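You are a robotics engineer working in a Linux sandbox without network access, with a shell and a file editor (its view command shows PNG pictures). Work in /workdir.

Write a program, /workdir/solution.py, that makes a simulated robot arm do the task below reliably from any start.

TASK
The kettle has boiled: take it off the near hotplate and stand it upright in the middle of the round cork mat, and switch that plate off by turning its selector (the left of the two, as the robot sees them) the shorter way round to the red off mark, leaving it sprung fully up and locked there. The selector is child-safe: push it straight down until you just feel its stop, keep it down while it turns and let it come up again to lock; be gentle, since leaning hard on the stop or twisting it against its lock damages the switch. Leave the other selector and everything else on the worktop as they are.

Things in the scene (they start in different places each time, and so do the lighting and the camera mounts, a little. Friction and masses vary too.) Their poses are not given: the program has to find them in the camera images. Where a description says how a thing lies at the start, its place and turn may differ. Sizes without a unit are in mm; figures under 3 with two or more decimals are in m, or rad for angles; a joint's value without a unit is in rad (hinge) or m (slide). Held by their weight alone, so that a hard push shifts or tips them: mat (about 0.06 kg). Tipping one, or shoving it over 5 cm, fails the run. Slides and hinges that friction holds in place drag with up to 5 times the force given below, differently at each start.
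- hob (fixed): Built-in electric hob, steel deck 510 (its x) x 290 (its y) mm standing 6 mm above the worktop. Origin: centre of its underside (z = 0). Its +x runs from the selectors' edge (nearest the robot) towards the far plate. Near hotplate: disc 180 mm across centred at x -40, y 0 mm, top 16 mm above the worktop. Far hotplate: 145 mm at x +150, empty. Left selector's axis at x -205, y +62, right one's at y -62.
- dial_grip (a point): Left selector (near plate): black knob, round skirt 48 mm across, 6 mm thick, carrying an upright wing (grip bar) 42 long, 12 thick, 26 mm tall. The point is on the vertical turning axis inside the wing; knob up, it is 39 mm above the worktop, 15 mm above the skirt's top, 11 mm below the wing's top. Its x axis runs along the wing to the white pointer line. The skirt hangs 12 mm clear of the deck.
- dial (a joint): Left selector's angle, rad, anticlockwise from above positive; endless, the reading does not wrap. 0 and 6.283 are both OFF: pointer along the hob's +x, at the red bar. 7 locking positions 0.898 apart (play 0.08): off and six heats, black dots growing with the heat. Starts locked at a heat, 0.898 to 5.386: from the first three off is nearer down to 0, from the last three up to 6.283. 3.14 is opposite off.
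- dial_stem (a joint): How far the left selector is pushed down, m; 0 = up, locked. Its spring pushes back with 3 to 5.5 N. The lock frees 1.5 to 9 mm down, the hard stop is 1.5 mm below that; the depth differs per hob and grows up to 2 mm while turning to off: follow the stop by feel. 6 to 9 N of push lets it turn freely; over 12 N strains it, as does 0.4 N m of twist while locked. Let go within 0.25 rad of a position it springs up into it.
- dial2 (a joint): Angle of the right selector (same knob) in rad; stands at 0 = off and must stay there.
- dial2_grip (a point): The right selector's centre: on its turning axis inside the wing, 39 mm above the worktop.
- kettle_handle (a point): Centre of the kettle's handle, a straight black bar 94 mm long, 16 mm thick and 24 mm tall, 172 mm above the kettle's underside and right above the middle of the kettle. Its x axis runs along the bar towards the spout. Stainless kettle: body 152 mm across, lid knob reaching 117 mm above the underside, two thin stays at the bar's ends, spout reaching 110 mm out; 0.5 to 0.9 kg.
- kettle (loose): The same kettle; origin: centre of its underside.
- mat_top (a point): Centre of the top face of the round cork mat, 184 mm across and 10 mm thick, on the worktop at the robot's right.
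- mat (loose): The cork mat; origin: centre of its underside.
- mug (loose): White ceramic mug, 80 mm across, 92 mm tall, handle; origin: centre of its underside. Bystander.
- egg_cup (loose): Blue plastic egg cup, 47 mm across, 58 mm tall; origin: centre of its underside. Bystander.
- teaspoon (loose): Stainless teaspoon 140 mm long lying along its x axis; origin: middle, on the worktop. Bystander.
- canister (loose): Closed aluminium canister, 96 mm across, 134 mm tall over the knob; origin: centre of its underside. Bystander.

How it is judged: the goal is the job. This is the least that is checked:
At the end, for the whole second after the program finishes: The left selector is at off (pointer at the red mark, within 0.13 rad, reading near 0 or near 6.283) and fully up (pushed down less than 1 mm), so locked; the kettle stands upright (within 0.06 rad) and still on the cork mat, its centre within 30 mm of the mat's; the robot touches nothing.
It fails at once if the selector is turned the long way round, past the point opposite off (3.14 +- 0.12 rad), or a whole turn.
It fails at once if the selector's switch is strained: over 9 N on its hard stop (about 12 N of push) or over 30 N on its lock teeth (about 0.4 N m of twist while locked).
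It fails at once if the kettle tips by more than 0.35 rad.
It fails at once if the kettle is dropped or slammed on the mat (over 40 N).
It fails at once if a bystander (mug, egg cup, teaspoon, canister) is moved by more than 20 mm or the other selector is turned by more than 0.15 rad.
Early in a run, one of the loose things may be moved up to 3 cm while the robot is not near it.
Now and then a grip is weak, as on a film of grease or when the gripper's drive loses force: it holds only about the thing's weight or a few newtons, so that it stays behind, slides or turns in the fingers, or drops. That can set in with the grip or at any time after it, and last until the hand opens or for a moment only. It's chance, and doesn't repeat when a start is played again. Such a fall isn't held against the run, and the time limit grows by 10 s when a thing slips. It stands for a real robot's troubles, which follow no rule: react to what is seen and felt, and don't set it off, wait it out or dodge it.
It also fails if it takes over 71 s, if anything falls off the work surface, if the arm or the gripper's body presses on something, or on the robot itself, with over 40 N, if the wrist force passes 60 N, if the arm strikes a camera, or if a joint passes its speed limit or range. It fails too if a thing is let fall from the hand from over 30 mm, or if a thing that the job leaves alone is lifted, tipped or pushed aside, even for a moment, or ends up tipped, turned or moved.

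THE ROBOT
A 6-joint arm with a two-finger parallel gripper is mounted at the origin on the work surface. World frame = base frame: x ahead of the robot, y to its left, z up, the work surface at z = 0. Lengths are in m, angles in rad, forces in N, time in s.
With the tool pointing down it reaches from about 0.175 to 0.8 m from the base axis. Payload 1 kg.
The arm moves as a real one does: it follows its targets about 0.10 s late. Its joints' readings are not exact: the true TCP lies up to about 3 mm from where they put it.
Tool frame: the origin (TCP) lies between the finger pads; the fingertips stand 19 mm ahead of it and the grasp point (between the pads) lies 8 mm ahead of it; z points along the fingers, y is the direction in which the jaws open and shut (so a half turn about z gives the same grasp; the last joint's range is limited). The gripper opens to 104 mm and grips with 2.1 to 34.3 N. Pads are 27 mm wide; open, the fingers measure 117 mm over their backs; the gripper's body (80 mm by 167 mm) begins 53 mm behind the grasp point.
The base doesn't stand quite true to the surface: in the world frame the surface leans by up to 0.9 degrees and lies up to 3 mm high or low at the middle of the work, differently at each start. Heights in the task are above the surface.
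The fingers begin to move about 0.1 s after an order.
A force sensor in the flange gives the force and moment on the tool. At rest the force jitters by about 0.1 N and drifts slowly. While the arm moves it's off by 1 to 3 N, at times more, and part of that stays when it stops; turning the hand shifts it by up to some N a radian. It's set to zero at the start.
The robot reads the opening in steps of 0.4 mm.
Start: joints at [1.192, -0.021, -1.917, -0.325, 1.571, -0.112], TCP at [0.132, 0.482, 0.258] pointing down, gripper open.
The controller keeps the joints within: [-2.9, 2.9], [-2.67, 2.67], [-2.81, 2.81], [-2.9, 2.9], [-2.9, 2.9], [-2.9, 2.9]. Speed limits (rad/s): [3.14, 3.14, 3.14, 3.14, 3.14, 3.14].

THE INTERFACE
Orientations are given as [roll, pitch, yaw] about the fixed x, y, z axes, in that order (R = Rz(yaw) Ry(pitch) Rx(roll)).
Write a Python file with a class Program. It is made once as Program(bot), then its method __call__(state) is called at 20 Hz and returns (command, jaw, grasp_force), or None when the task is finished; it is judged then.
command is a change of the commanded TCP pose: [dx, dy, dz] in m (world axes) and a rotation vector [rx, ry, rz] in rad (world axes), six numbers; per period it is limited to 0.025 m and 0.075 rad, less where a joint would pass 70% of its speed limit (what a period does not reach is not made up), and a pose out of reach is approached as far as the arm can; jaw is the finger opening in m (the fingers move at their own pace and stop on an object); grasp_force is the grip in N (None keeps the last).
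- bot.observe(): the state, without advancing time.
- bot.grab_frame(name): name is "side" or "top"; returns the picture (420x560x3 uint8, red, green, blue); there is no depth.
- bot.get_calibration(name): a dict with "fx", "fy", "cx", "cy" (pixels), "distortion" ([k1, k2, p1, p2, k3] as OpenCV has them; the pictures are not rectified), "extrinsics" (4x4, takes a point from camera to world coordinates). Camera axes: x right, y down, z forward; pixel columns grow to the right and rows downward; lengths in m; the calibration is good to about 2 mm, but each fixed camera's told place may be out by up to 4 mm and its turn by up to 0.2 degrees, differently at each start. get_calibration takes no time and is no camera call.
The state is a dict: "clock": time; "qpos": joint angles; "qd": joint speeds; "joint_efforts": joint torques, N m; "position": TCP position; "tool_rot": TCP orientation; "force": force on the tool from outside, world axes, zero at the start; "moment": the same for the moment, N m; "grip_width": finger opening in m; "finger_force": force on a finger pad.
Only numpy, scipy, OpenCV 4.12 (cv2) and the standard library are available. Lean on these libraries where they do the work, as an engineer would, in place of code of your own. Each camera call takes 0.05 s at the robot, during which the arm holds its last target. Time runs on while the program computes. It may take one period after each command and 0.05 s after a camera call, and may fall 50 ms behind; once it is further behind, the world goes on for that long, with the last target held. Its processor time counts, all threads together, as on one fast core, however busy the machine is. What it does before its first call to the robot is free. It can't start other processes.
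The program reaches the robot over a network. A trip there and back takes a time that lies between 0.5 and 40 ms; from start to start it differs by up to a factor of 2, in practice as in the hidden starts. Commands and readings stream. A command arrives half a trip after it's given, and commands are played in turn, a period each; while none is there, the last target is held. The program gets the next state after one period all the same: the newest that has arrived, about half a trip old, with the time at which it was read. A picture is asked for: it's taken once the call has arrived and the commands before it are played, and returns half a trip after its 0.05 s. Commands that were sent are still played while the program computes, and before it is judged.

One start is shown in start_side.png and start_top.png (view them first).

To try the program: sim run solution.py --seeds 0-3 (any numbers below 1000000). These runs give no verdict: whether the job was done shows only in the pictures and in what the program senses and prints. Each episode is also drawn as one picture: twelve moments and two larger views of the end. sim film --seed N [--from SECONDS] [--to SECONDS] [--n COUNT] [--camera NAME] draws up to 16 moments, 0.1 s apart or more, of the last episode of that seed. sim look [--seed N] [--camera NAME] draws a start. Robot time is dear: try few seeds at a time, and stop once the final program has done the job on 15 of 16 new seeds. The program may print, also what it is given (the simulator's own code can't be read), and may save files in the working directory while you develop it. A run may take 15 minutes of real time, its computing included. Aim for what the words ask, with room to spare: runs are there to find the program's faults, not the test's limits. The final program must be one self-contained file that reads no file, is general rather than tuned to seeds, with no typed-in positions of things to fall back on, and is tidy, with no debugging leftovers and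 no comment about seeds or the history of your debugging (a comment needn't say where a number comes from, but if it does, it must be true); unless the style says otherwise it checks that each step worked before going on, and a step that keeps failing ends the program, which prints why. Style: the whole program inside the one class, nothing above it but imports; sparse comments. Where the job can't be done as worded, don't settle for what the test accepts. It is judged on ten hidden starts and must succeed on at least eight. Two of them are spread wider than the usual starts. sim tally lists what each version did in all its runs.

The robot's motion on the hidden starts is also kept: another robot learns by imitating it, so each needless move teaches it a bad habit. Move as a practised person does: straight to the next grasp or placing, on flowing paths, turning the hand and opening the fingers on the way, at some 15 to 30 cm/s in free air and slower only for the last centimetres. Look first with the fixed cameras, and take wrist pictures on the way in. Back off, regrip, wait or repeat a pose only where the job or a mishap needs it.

View /workdir/start_side.png

View /workdir/start_top.png

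```bash
cd /workdir; ls -la; sim --help; sim run --help; sim look --help; sim film --help; nproc; python3 -c "import cv2,scipy,numpy;print(cv2.__version__,scipy.__version__,numpy.__version__)"; pip list 2>/dev/null
```

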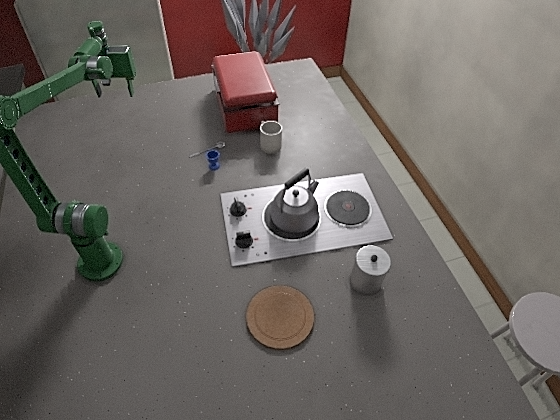

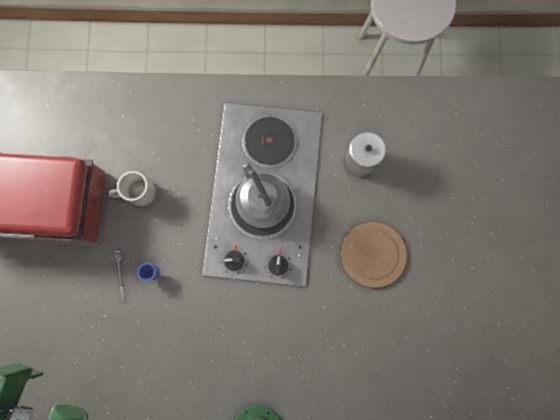

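```text
total 648
drwxr-xr-x  3 agent agent   4096 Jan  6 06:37 .
drwxr-xr-x 23 root  root    4096 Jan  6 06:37 ..
drwxr-xr-x  2 agent agent   4096 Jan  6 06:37 pics
-rw-r--r--  1 agent agent 362685 Jan  1  1970 start_side.png
-rw-r--r--  1 agent agent 286503 Jan  1  1970 start_top.png
usage: sim [-h] {run,look,film,tally} ...

positional arguments:
  {run,look,film,tally}

options:
  -h, --help            show this help message and exit
usage: sim run [-h] [--seeds SEEDS] [--film] program

positional arguments:
  program

options:
  -h, --help     show this help message and exit
  --seeds SEEDS
  --film
usage: sim look [-h] [--seed SEED] [--camera CAMERA]

options:
  -h, --help       show this help message and exit
  --seed SEED
  --camera CAMERA
usage: sim film [-h] [--seed SEED] [--from START] [--to STOP] [--n N]
                [--camera CAMERA]

options:
  -h, --help       show this help message and exit
  --seed SEED
  --from START
  --to STOP
  --n N
  --camera CAMERA
4
4.12.0 1.16.1 2.3.5
```

```bash
cd /workdir; mkdir -p dev data; cat > dev/cap.py <<'E'
import numpy as np, pickle, time, os
class Program:
    def __init__(s, bot):
        d={}
        for n in ("top","side"):
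            d[n]=[bot.grab_frame(n) for _ in range(3)]
            d[n+"_cal"]=bot.get_calibration(n)
        d["state"]=bot.observe()
        k=len(os.listdir("/workdir/data"))
        pickle.dump(d,open(f"/workdir/data/c{k:03d}.pkl","wb"))
        print(k, d["top_cal"], d["side_cal"], d["state"])
    def __call__(s, st): return None
E
time sim run dev/cap.py --seeds 0-1; sim look --seed 2; ls data pics; sim tally
```

```text
seed 0: ran (1.61 s)
  peaks (forces smoothed over 0.04 s; joint_speed as a share of its limit): {'wrist_N': 0.01, 'joint_speed': 0.0}
  printed:
    0 {'fx': 453.79843901639913, 'fy': 453.79843901639913, 'cx': 280.60463896478336, 'cy': 212.27680419535548, 'distortion': array([0.03234124, 0.        , 0.        , 0.        , 0.        ]), 'extrinsics': array([[-0.0058815 , -0.98460977,  0.17466828,  0.354974  ],
           [-0.99996228,  0.00690724,  0.00526519, -0.05974475],
           [-0.00639063, -0.17463073, -0.98461326,  1.25590481],
           [ 0.        ,  0.        ,  0.        ,  1.        ]])} {'fx': 404.0815720191093, 'fy': 404.0815720191093, 'cx': 274.73998422310535, 'cy': 208.8932604733071, 'distortion': array([-0.10620443,  0.        ,  0.        ,  0.        ,  0.        ]), 'extrinsics': array([[ 0.94601093, -0.24402135,  0.21334689,  0.31445914],
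           [-0.32412254, -0.71787361,  0.61611854, -0.75354651],
           [ 0.00281002, -0.65200541, -0.7582091 ,  0.99430282],
           [ 0.        ,  0.        ,  0.        ,  1.        ]])} {'clock': 0.3083, 'qpos': array([ 1.19408063, -0.02058138, -1.92025599, -0.32023929,  1.57239407,
           -0.11183748]), 'qd': array([-3.86974905e-05, -5.59954609e-04, -1.28792942e-04,  3.13577143e-04,
            2.11588621e-04,  3.27564562e-04]), 'joint_efforts': array([-3.90116802e-03, -1.05817504e+01,  9.01960168e+00, -1.74329616e+00,
            1.55564590e-02, -1.17476389e-02]), 'position': array([0.12989384, 0.48075298, 0.25485009]), 'tool_rot': array([-3.13904072,  0.00840671,  1.30592193]), 'force': array([ 0.04258553, -0.22627315, -0.05075044]), 'moment': array([-0.0070308 , -0.00102698,  0.0082939 ]), 'finger_force': 0.0, 'grip_width': 0.103846}
seed 1: ran (1.61 s)
  peaks (forces smoothed over 0.04 s; joint_speed as a share of its limit): {'wrist_N': 0.01, 'joint_speed': 0.0}
  printed:
    1 {'fx': 453.79843901639913, 'fy': 453.79843901639913, 'cx': 280.60463896478336, 'cy': 212.27680419535548, 'distortion': array([0.03234124, 0.        , 0.        , 0.        , 0.        ]), 'extrinsics': array([[-0.01995615, -0.98509629,  0.17084219,  0.35548562],
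           [-0.99979882,  0.02000708, -0.00142374, -0.03839113],
           [-0.00201554, -0.17083623, -0.98529738,  1.27829568],
           [ 0.        ,  0.        ,  0.        ,  1.        ]])} {'fx': 404.0815720191093, 'fy': 404.0815720191093, 'cx': 274.73998422310535, 'cy': 208.8932604733071, 'distortion': array([-0.10620443,  0.        ,  0.        ,  0.        ,  0.        ]), 'extrinsics': array([[ 0.93689508, -0.28683639,  0.1998812 ,  0.32630208],
           [-0.34838741, -0.71819725,  0.60234452, -0.72985087],
           [-0.02922019, -0.63396971, -0.77280566,  1.01492099],
           [ 0.        ,  0.        ,  0.        ,  1.        ]])} {'clock': 0.3083, 'qpos': array([ 1.19436347, -0.02060099, -1.91651027, -0.3200807 ,  1.57248434,
           -0.1118366 ]), 'qd': array([-6.08533738e-04,  1.15315684e-04,  3.98328989e-05, -3.65119850e-04,
           -8.27445988e-04, -3.60480825e-04]), 'joint_efforts': array([-1.22669392e-01, -1.04202275e+01,  1.02065107e+01, -1.95258884e+00,
           -8.56264349e-03,  1.43588565e-02]), 'position': array([0.13014997, 0.48182758, 0.25671731]), 'tool_rot': array([-3.13935356,  0.00481243,  1.30620121]), 'force': array([-0.01587795,  0.18396376, -0.05011381]), 'moment': array([-0.00092858, -0.005724  , -0.00088311]), 'finger_force': 0.0, 'grip_width': 0.103846}
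2 run
picture: /workdir/pics/look_1.png
data:
c000.pkl
c001.pkl

pics:
look_1.png
version 1, dev/cap.py: 2 runs, on seeds 0-1; peak wrist force 0 N, highest fall 0 mm, largest shift of a thing to be left alone 0 mm
The program as it stands hasn't run.

real	0m4.505s
user	0m0.028s
sys	0m0.008s
```

View /workdir/pics/look_1.png

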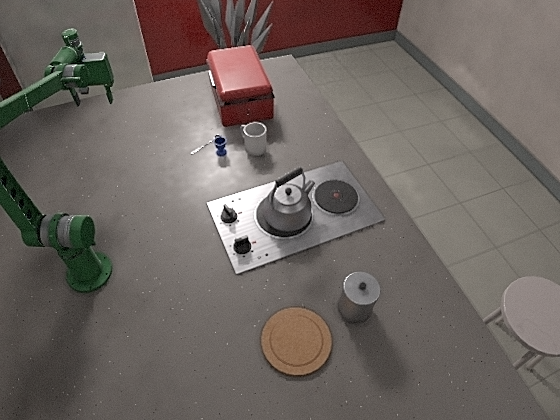

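```bash
cd /workdir; sed -i 's/print(k, d.*/print(k)/' dev/cap.py; sim run dev/cap.py --seeds 2-23 | grep -c ran; cat > dev/mont.py <<'E'
import pickle,glob,cv2,numpy as np
fs=sorted(glob.glob('data/c*.pkl'))
for cam in ('top','side'):
  ims=[pickle.load(open(f,'rb'))[cam][0][:,:,::-1] for f in fs]
  for p in range(2):
    cv2.imwrite(f'pics/m_{cam}{p}.png',np.vstack([np.hstack(ims[p*12+r*4:p*12+r*4+4]) for r in range(3)]))
E
python3 dev/mont.py
```

View /workdir/pics/m_top0.png

View /workdir/pics/m_top1.png

View /workdir/pics/m_side0.png

```text
22
```

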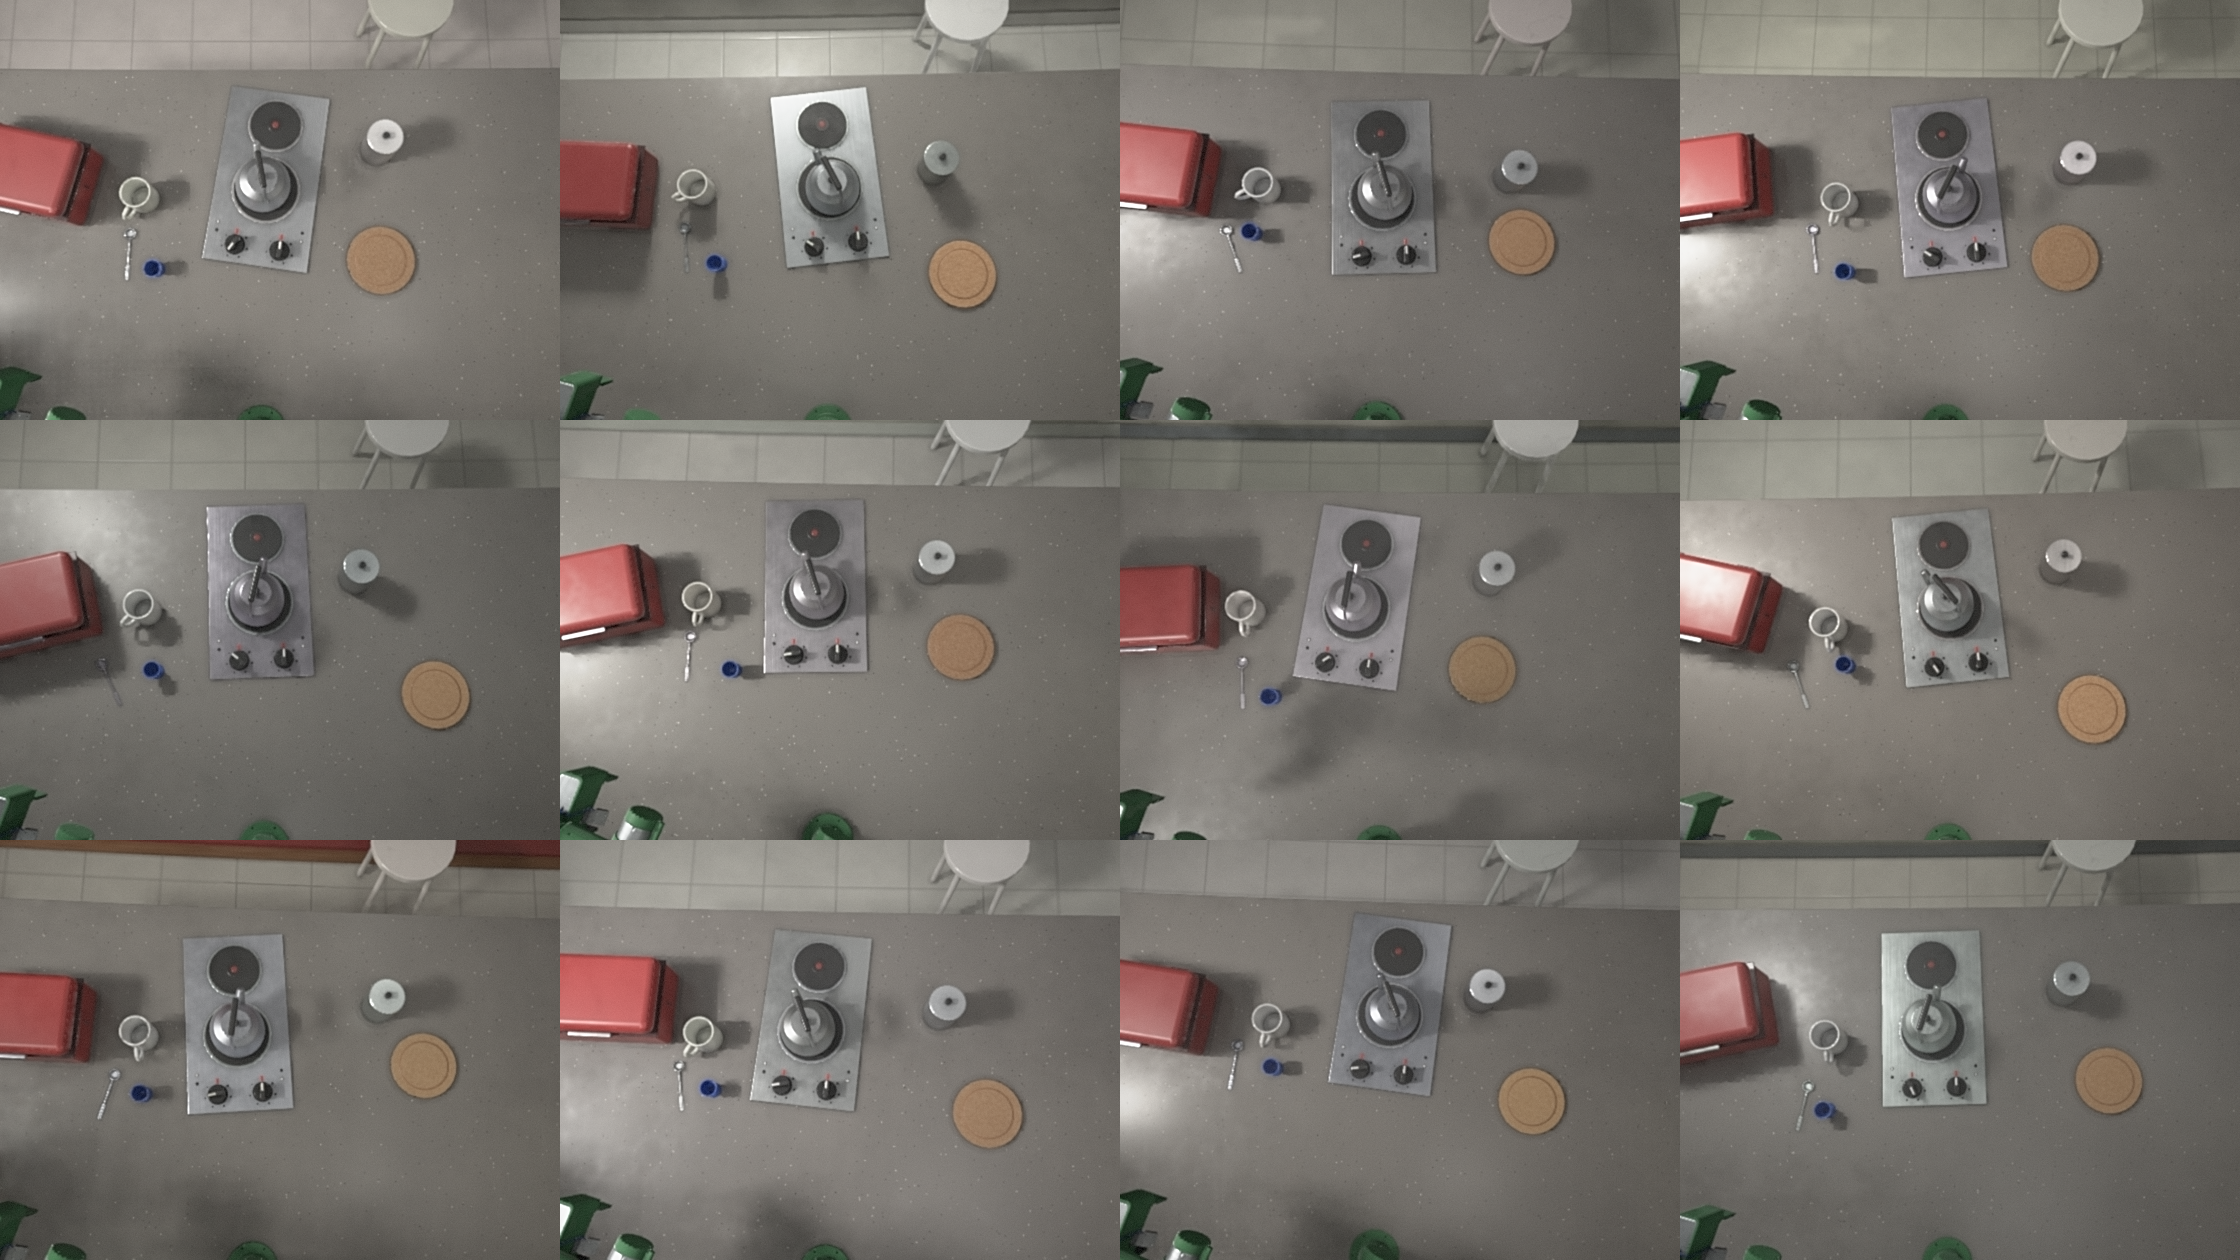

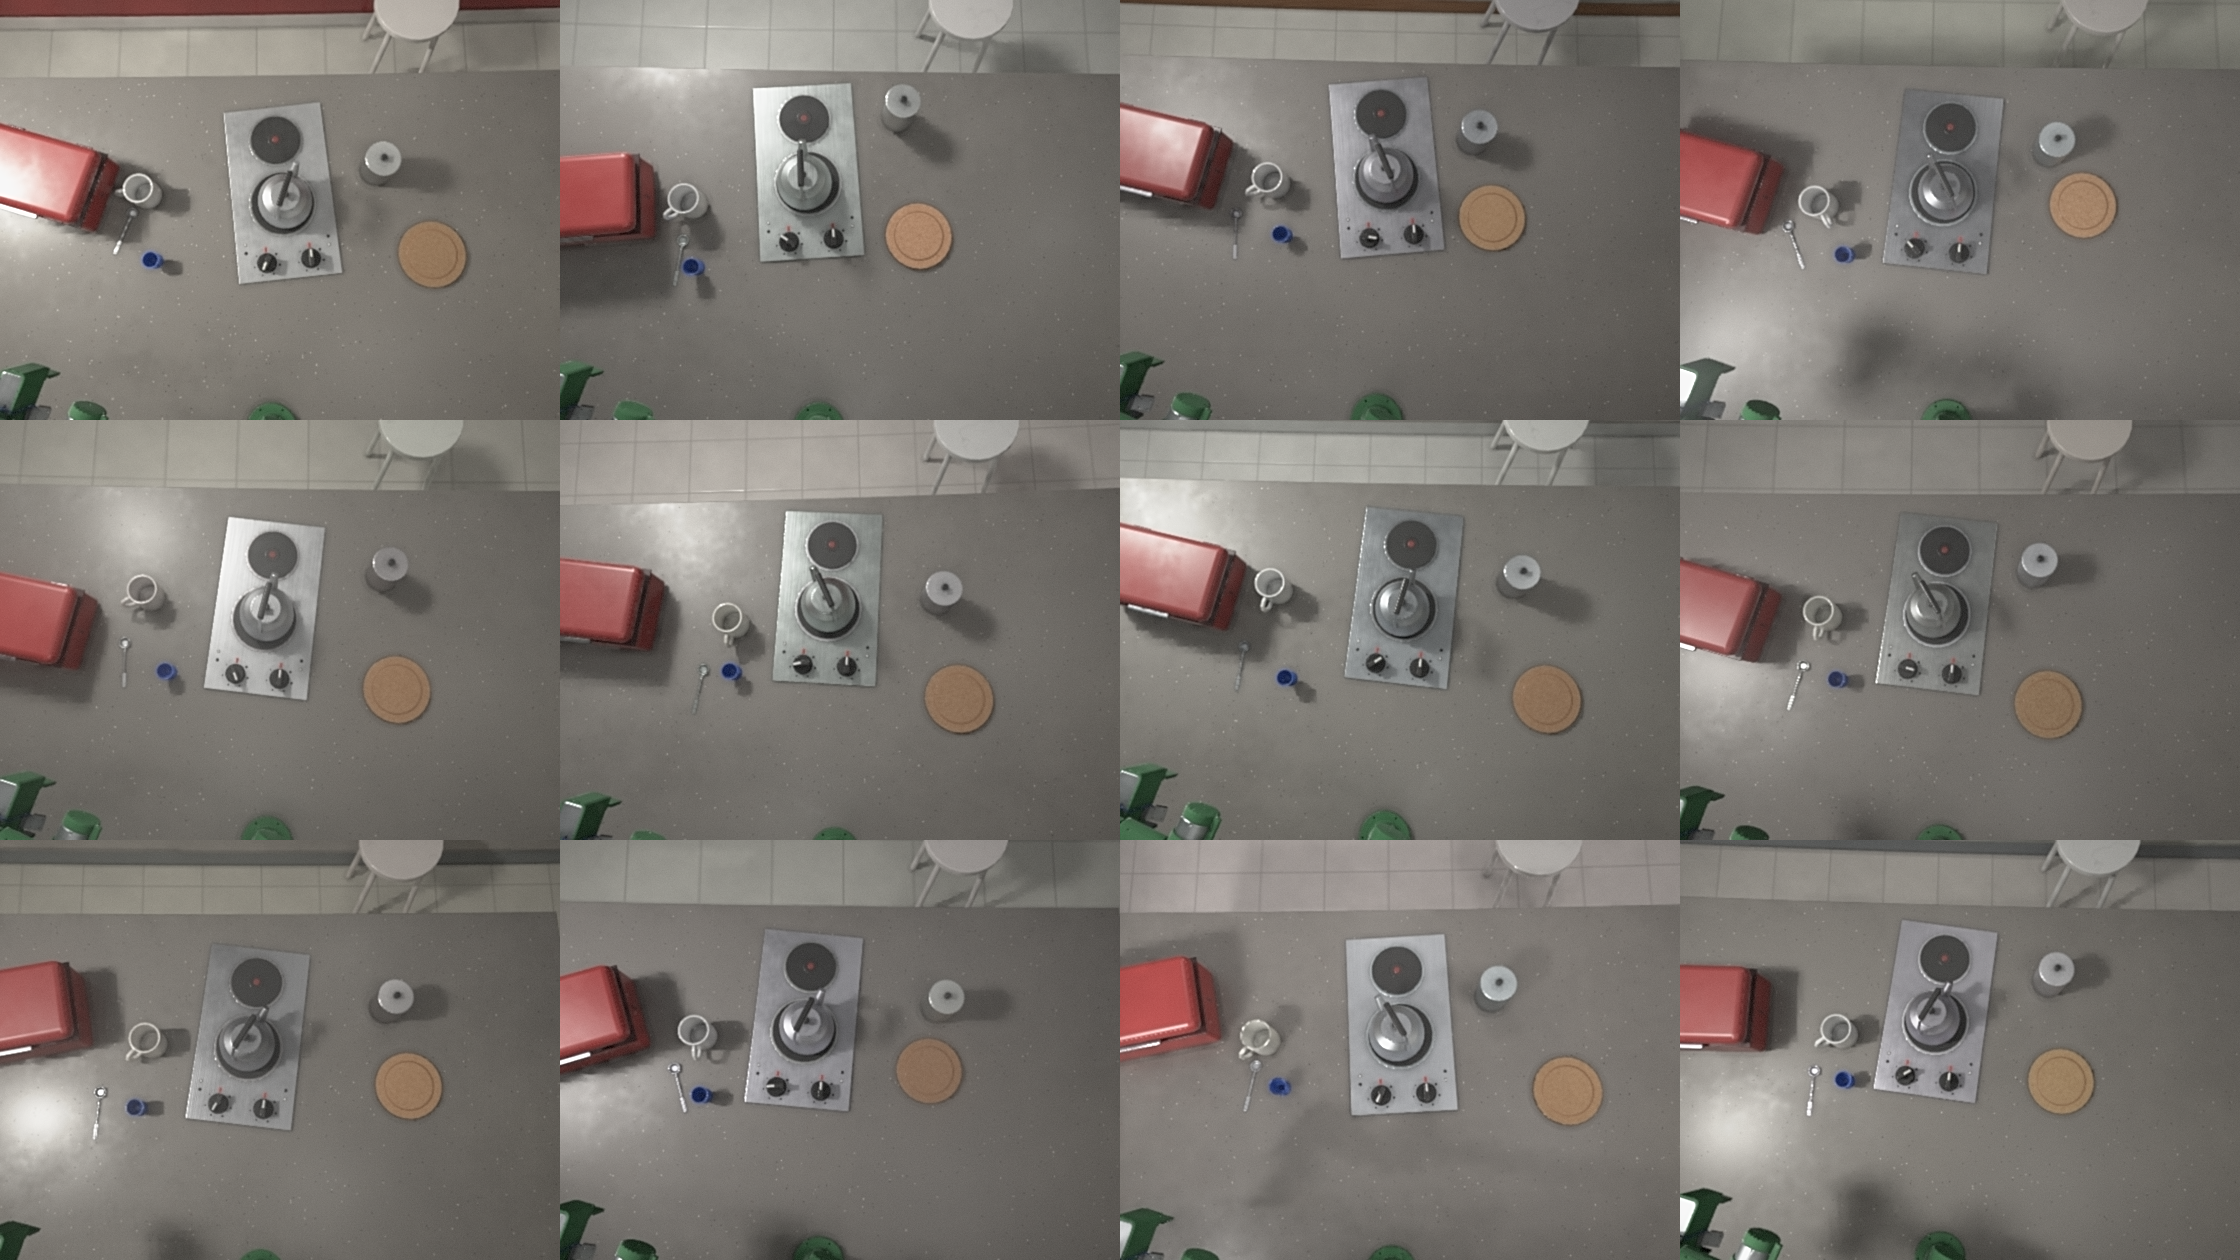

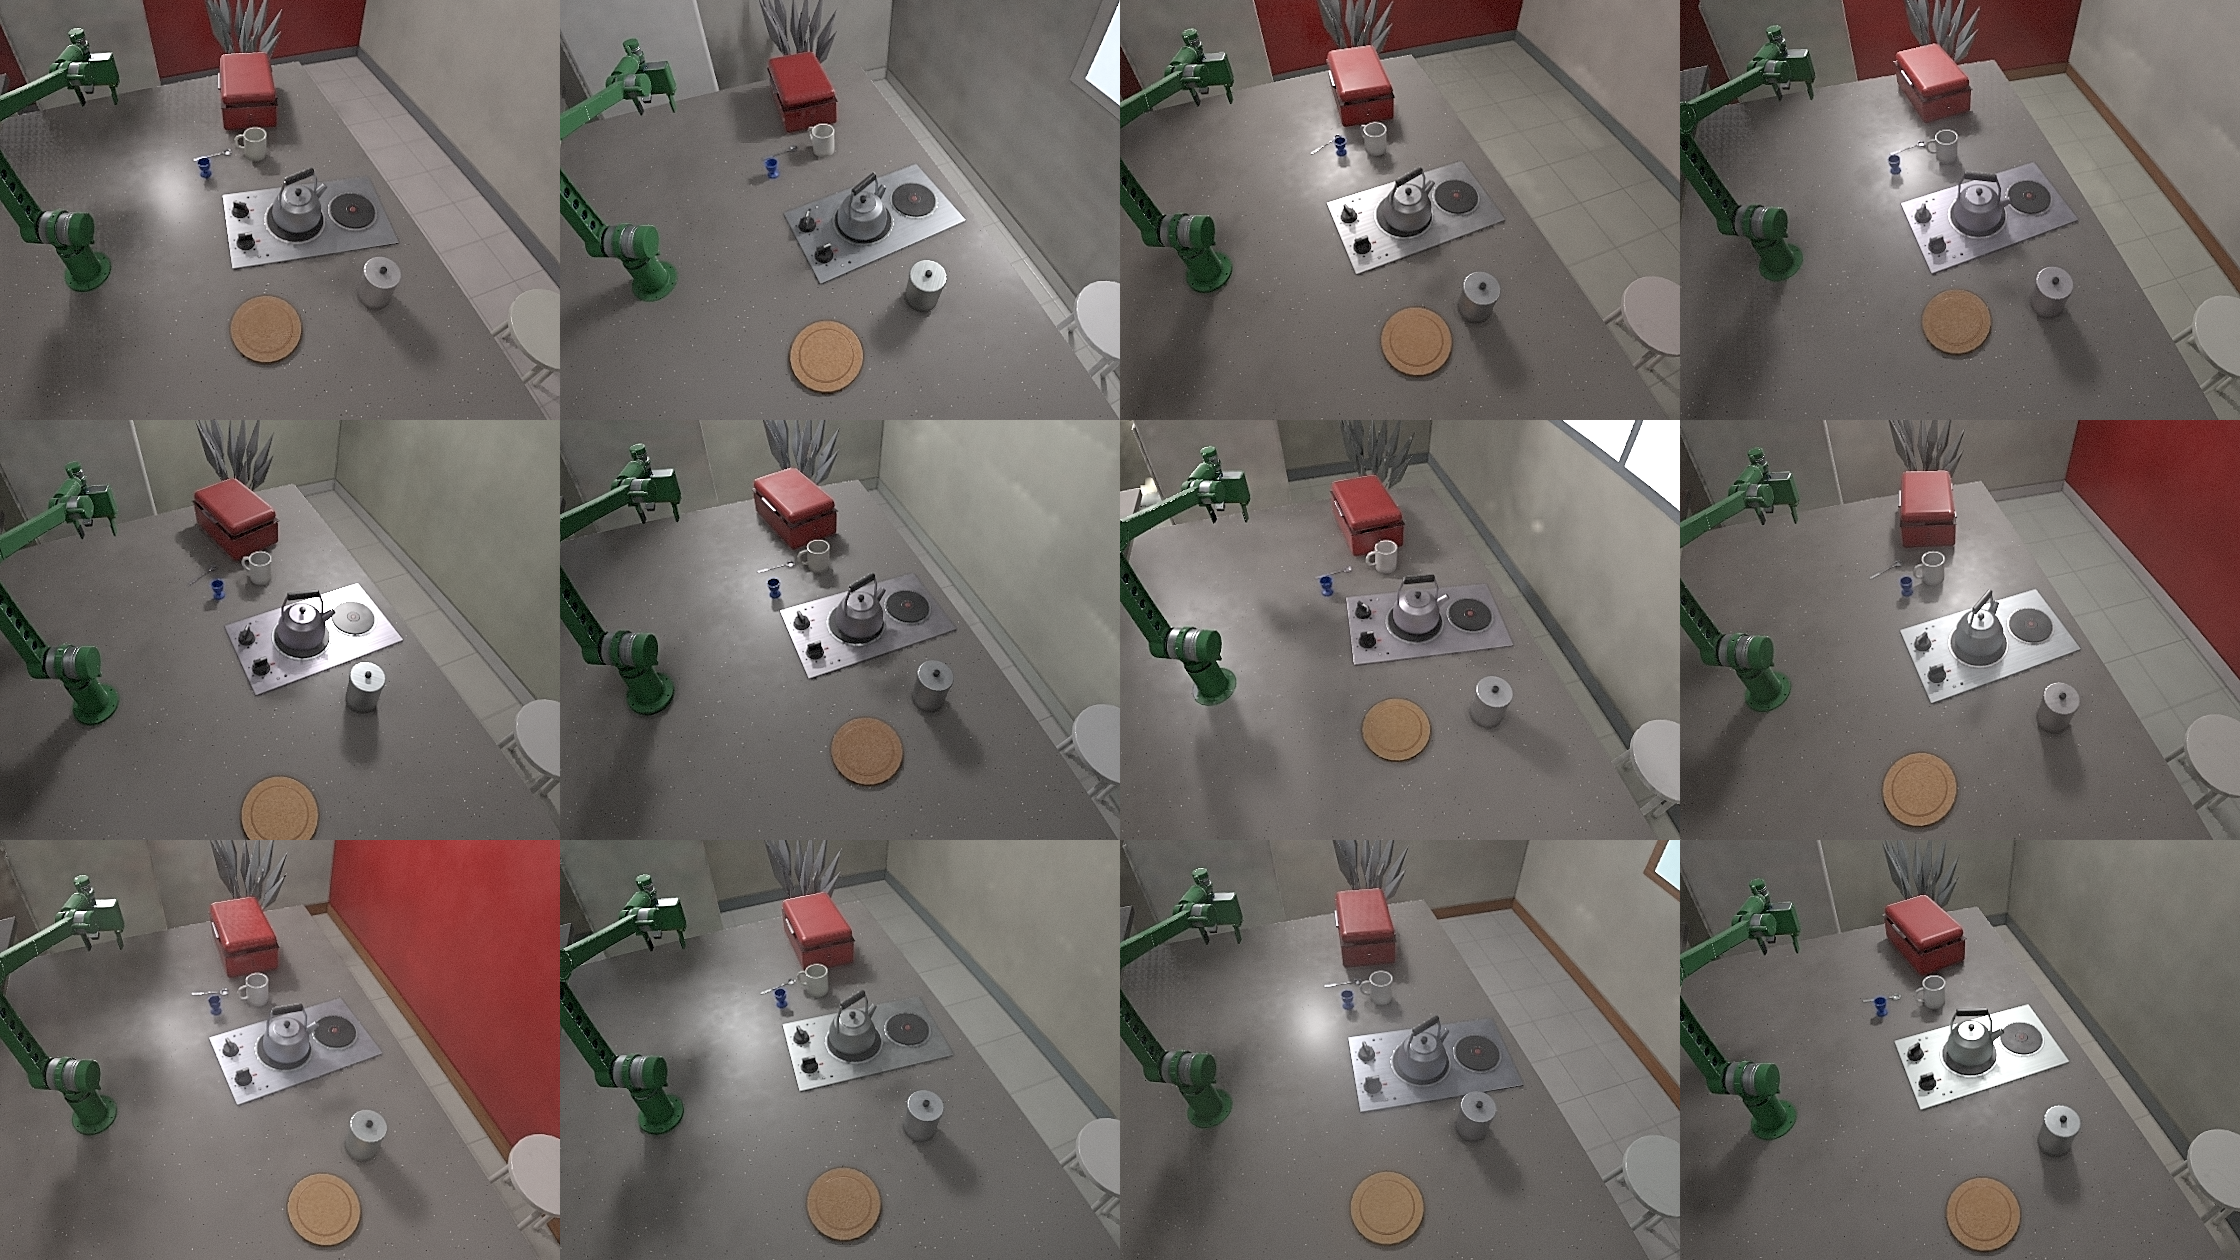

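```bash
cd /workdir; cat > dev/z.py <<'E'
import pickle,glob,cv2,numpy as np
fs=sorted(glob.glob('data/c*.pkl'))
rows=[]
for i in (0,15,4):
  d=pickle.load(open(fs[i],'rb'))
  t=np.mean(d['top'],0)[80:290,190:340]; s=np.mean(d['side'],0)[150:290,205:405]
  t=cv2.resize(t,None,fx=4,fy=4,interpolation=cv2.INTER_CUBIC); s=cv2.resize(s,None,fx=3,fy=3,interpolation=cv2.INTER_CUBIC)
  rows.append(np.vstack([t,s]))
  print(np.std(np.array(d['top'],float),0).mean(),np.std(np.array(d['side'],float),0).mean())
cv2.imwrite('pics/z.png',np.clip(np.hstack(rows),0,255).astype('u1')[:,:,::-1])
E
python3 dev/z.py
```

View /workdir/pics/z.png

```text
1.3020421646498568 2.3164646963567614
1.320582292449472 2.259009311980059
1.3742052385541395 2.277180273018386
```

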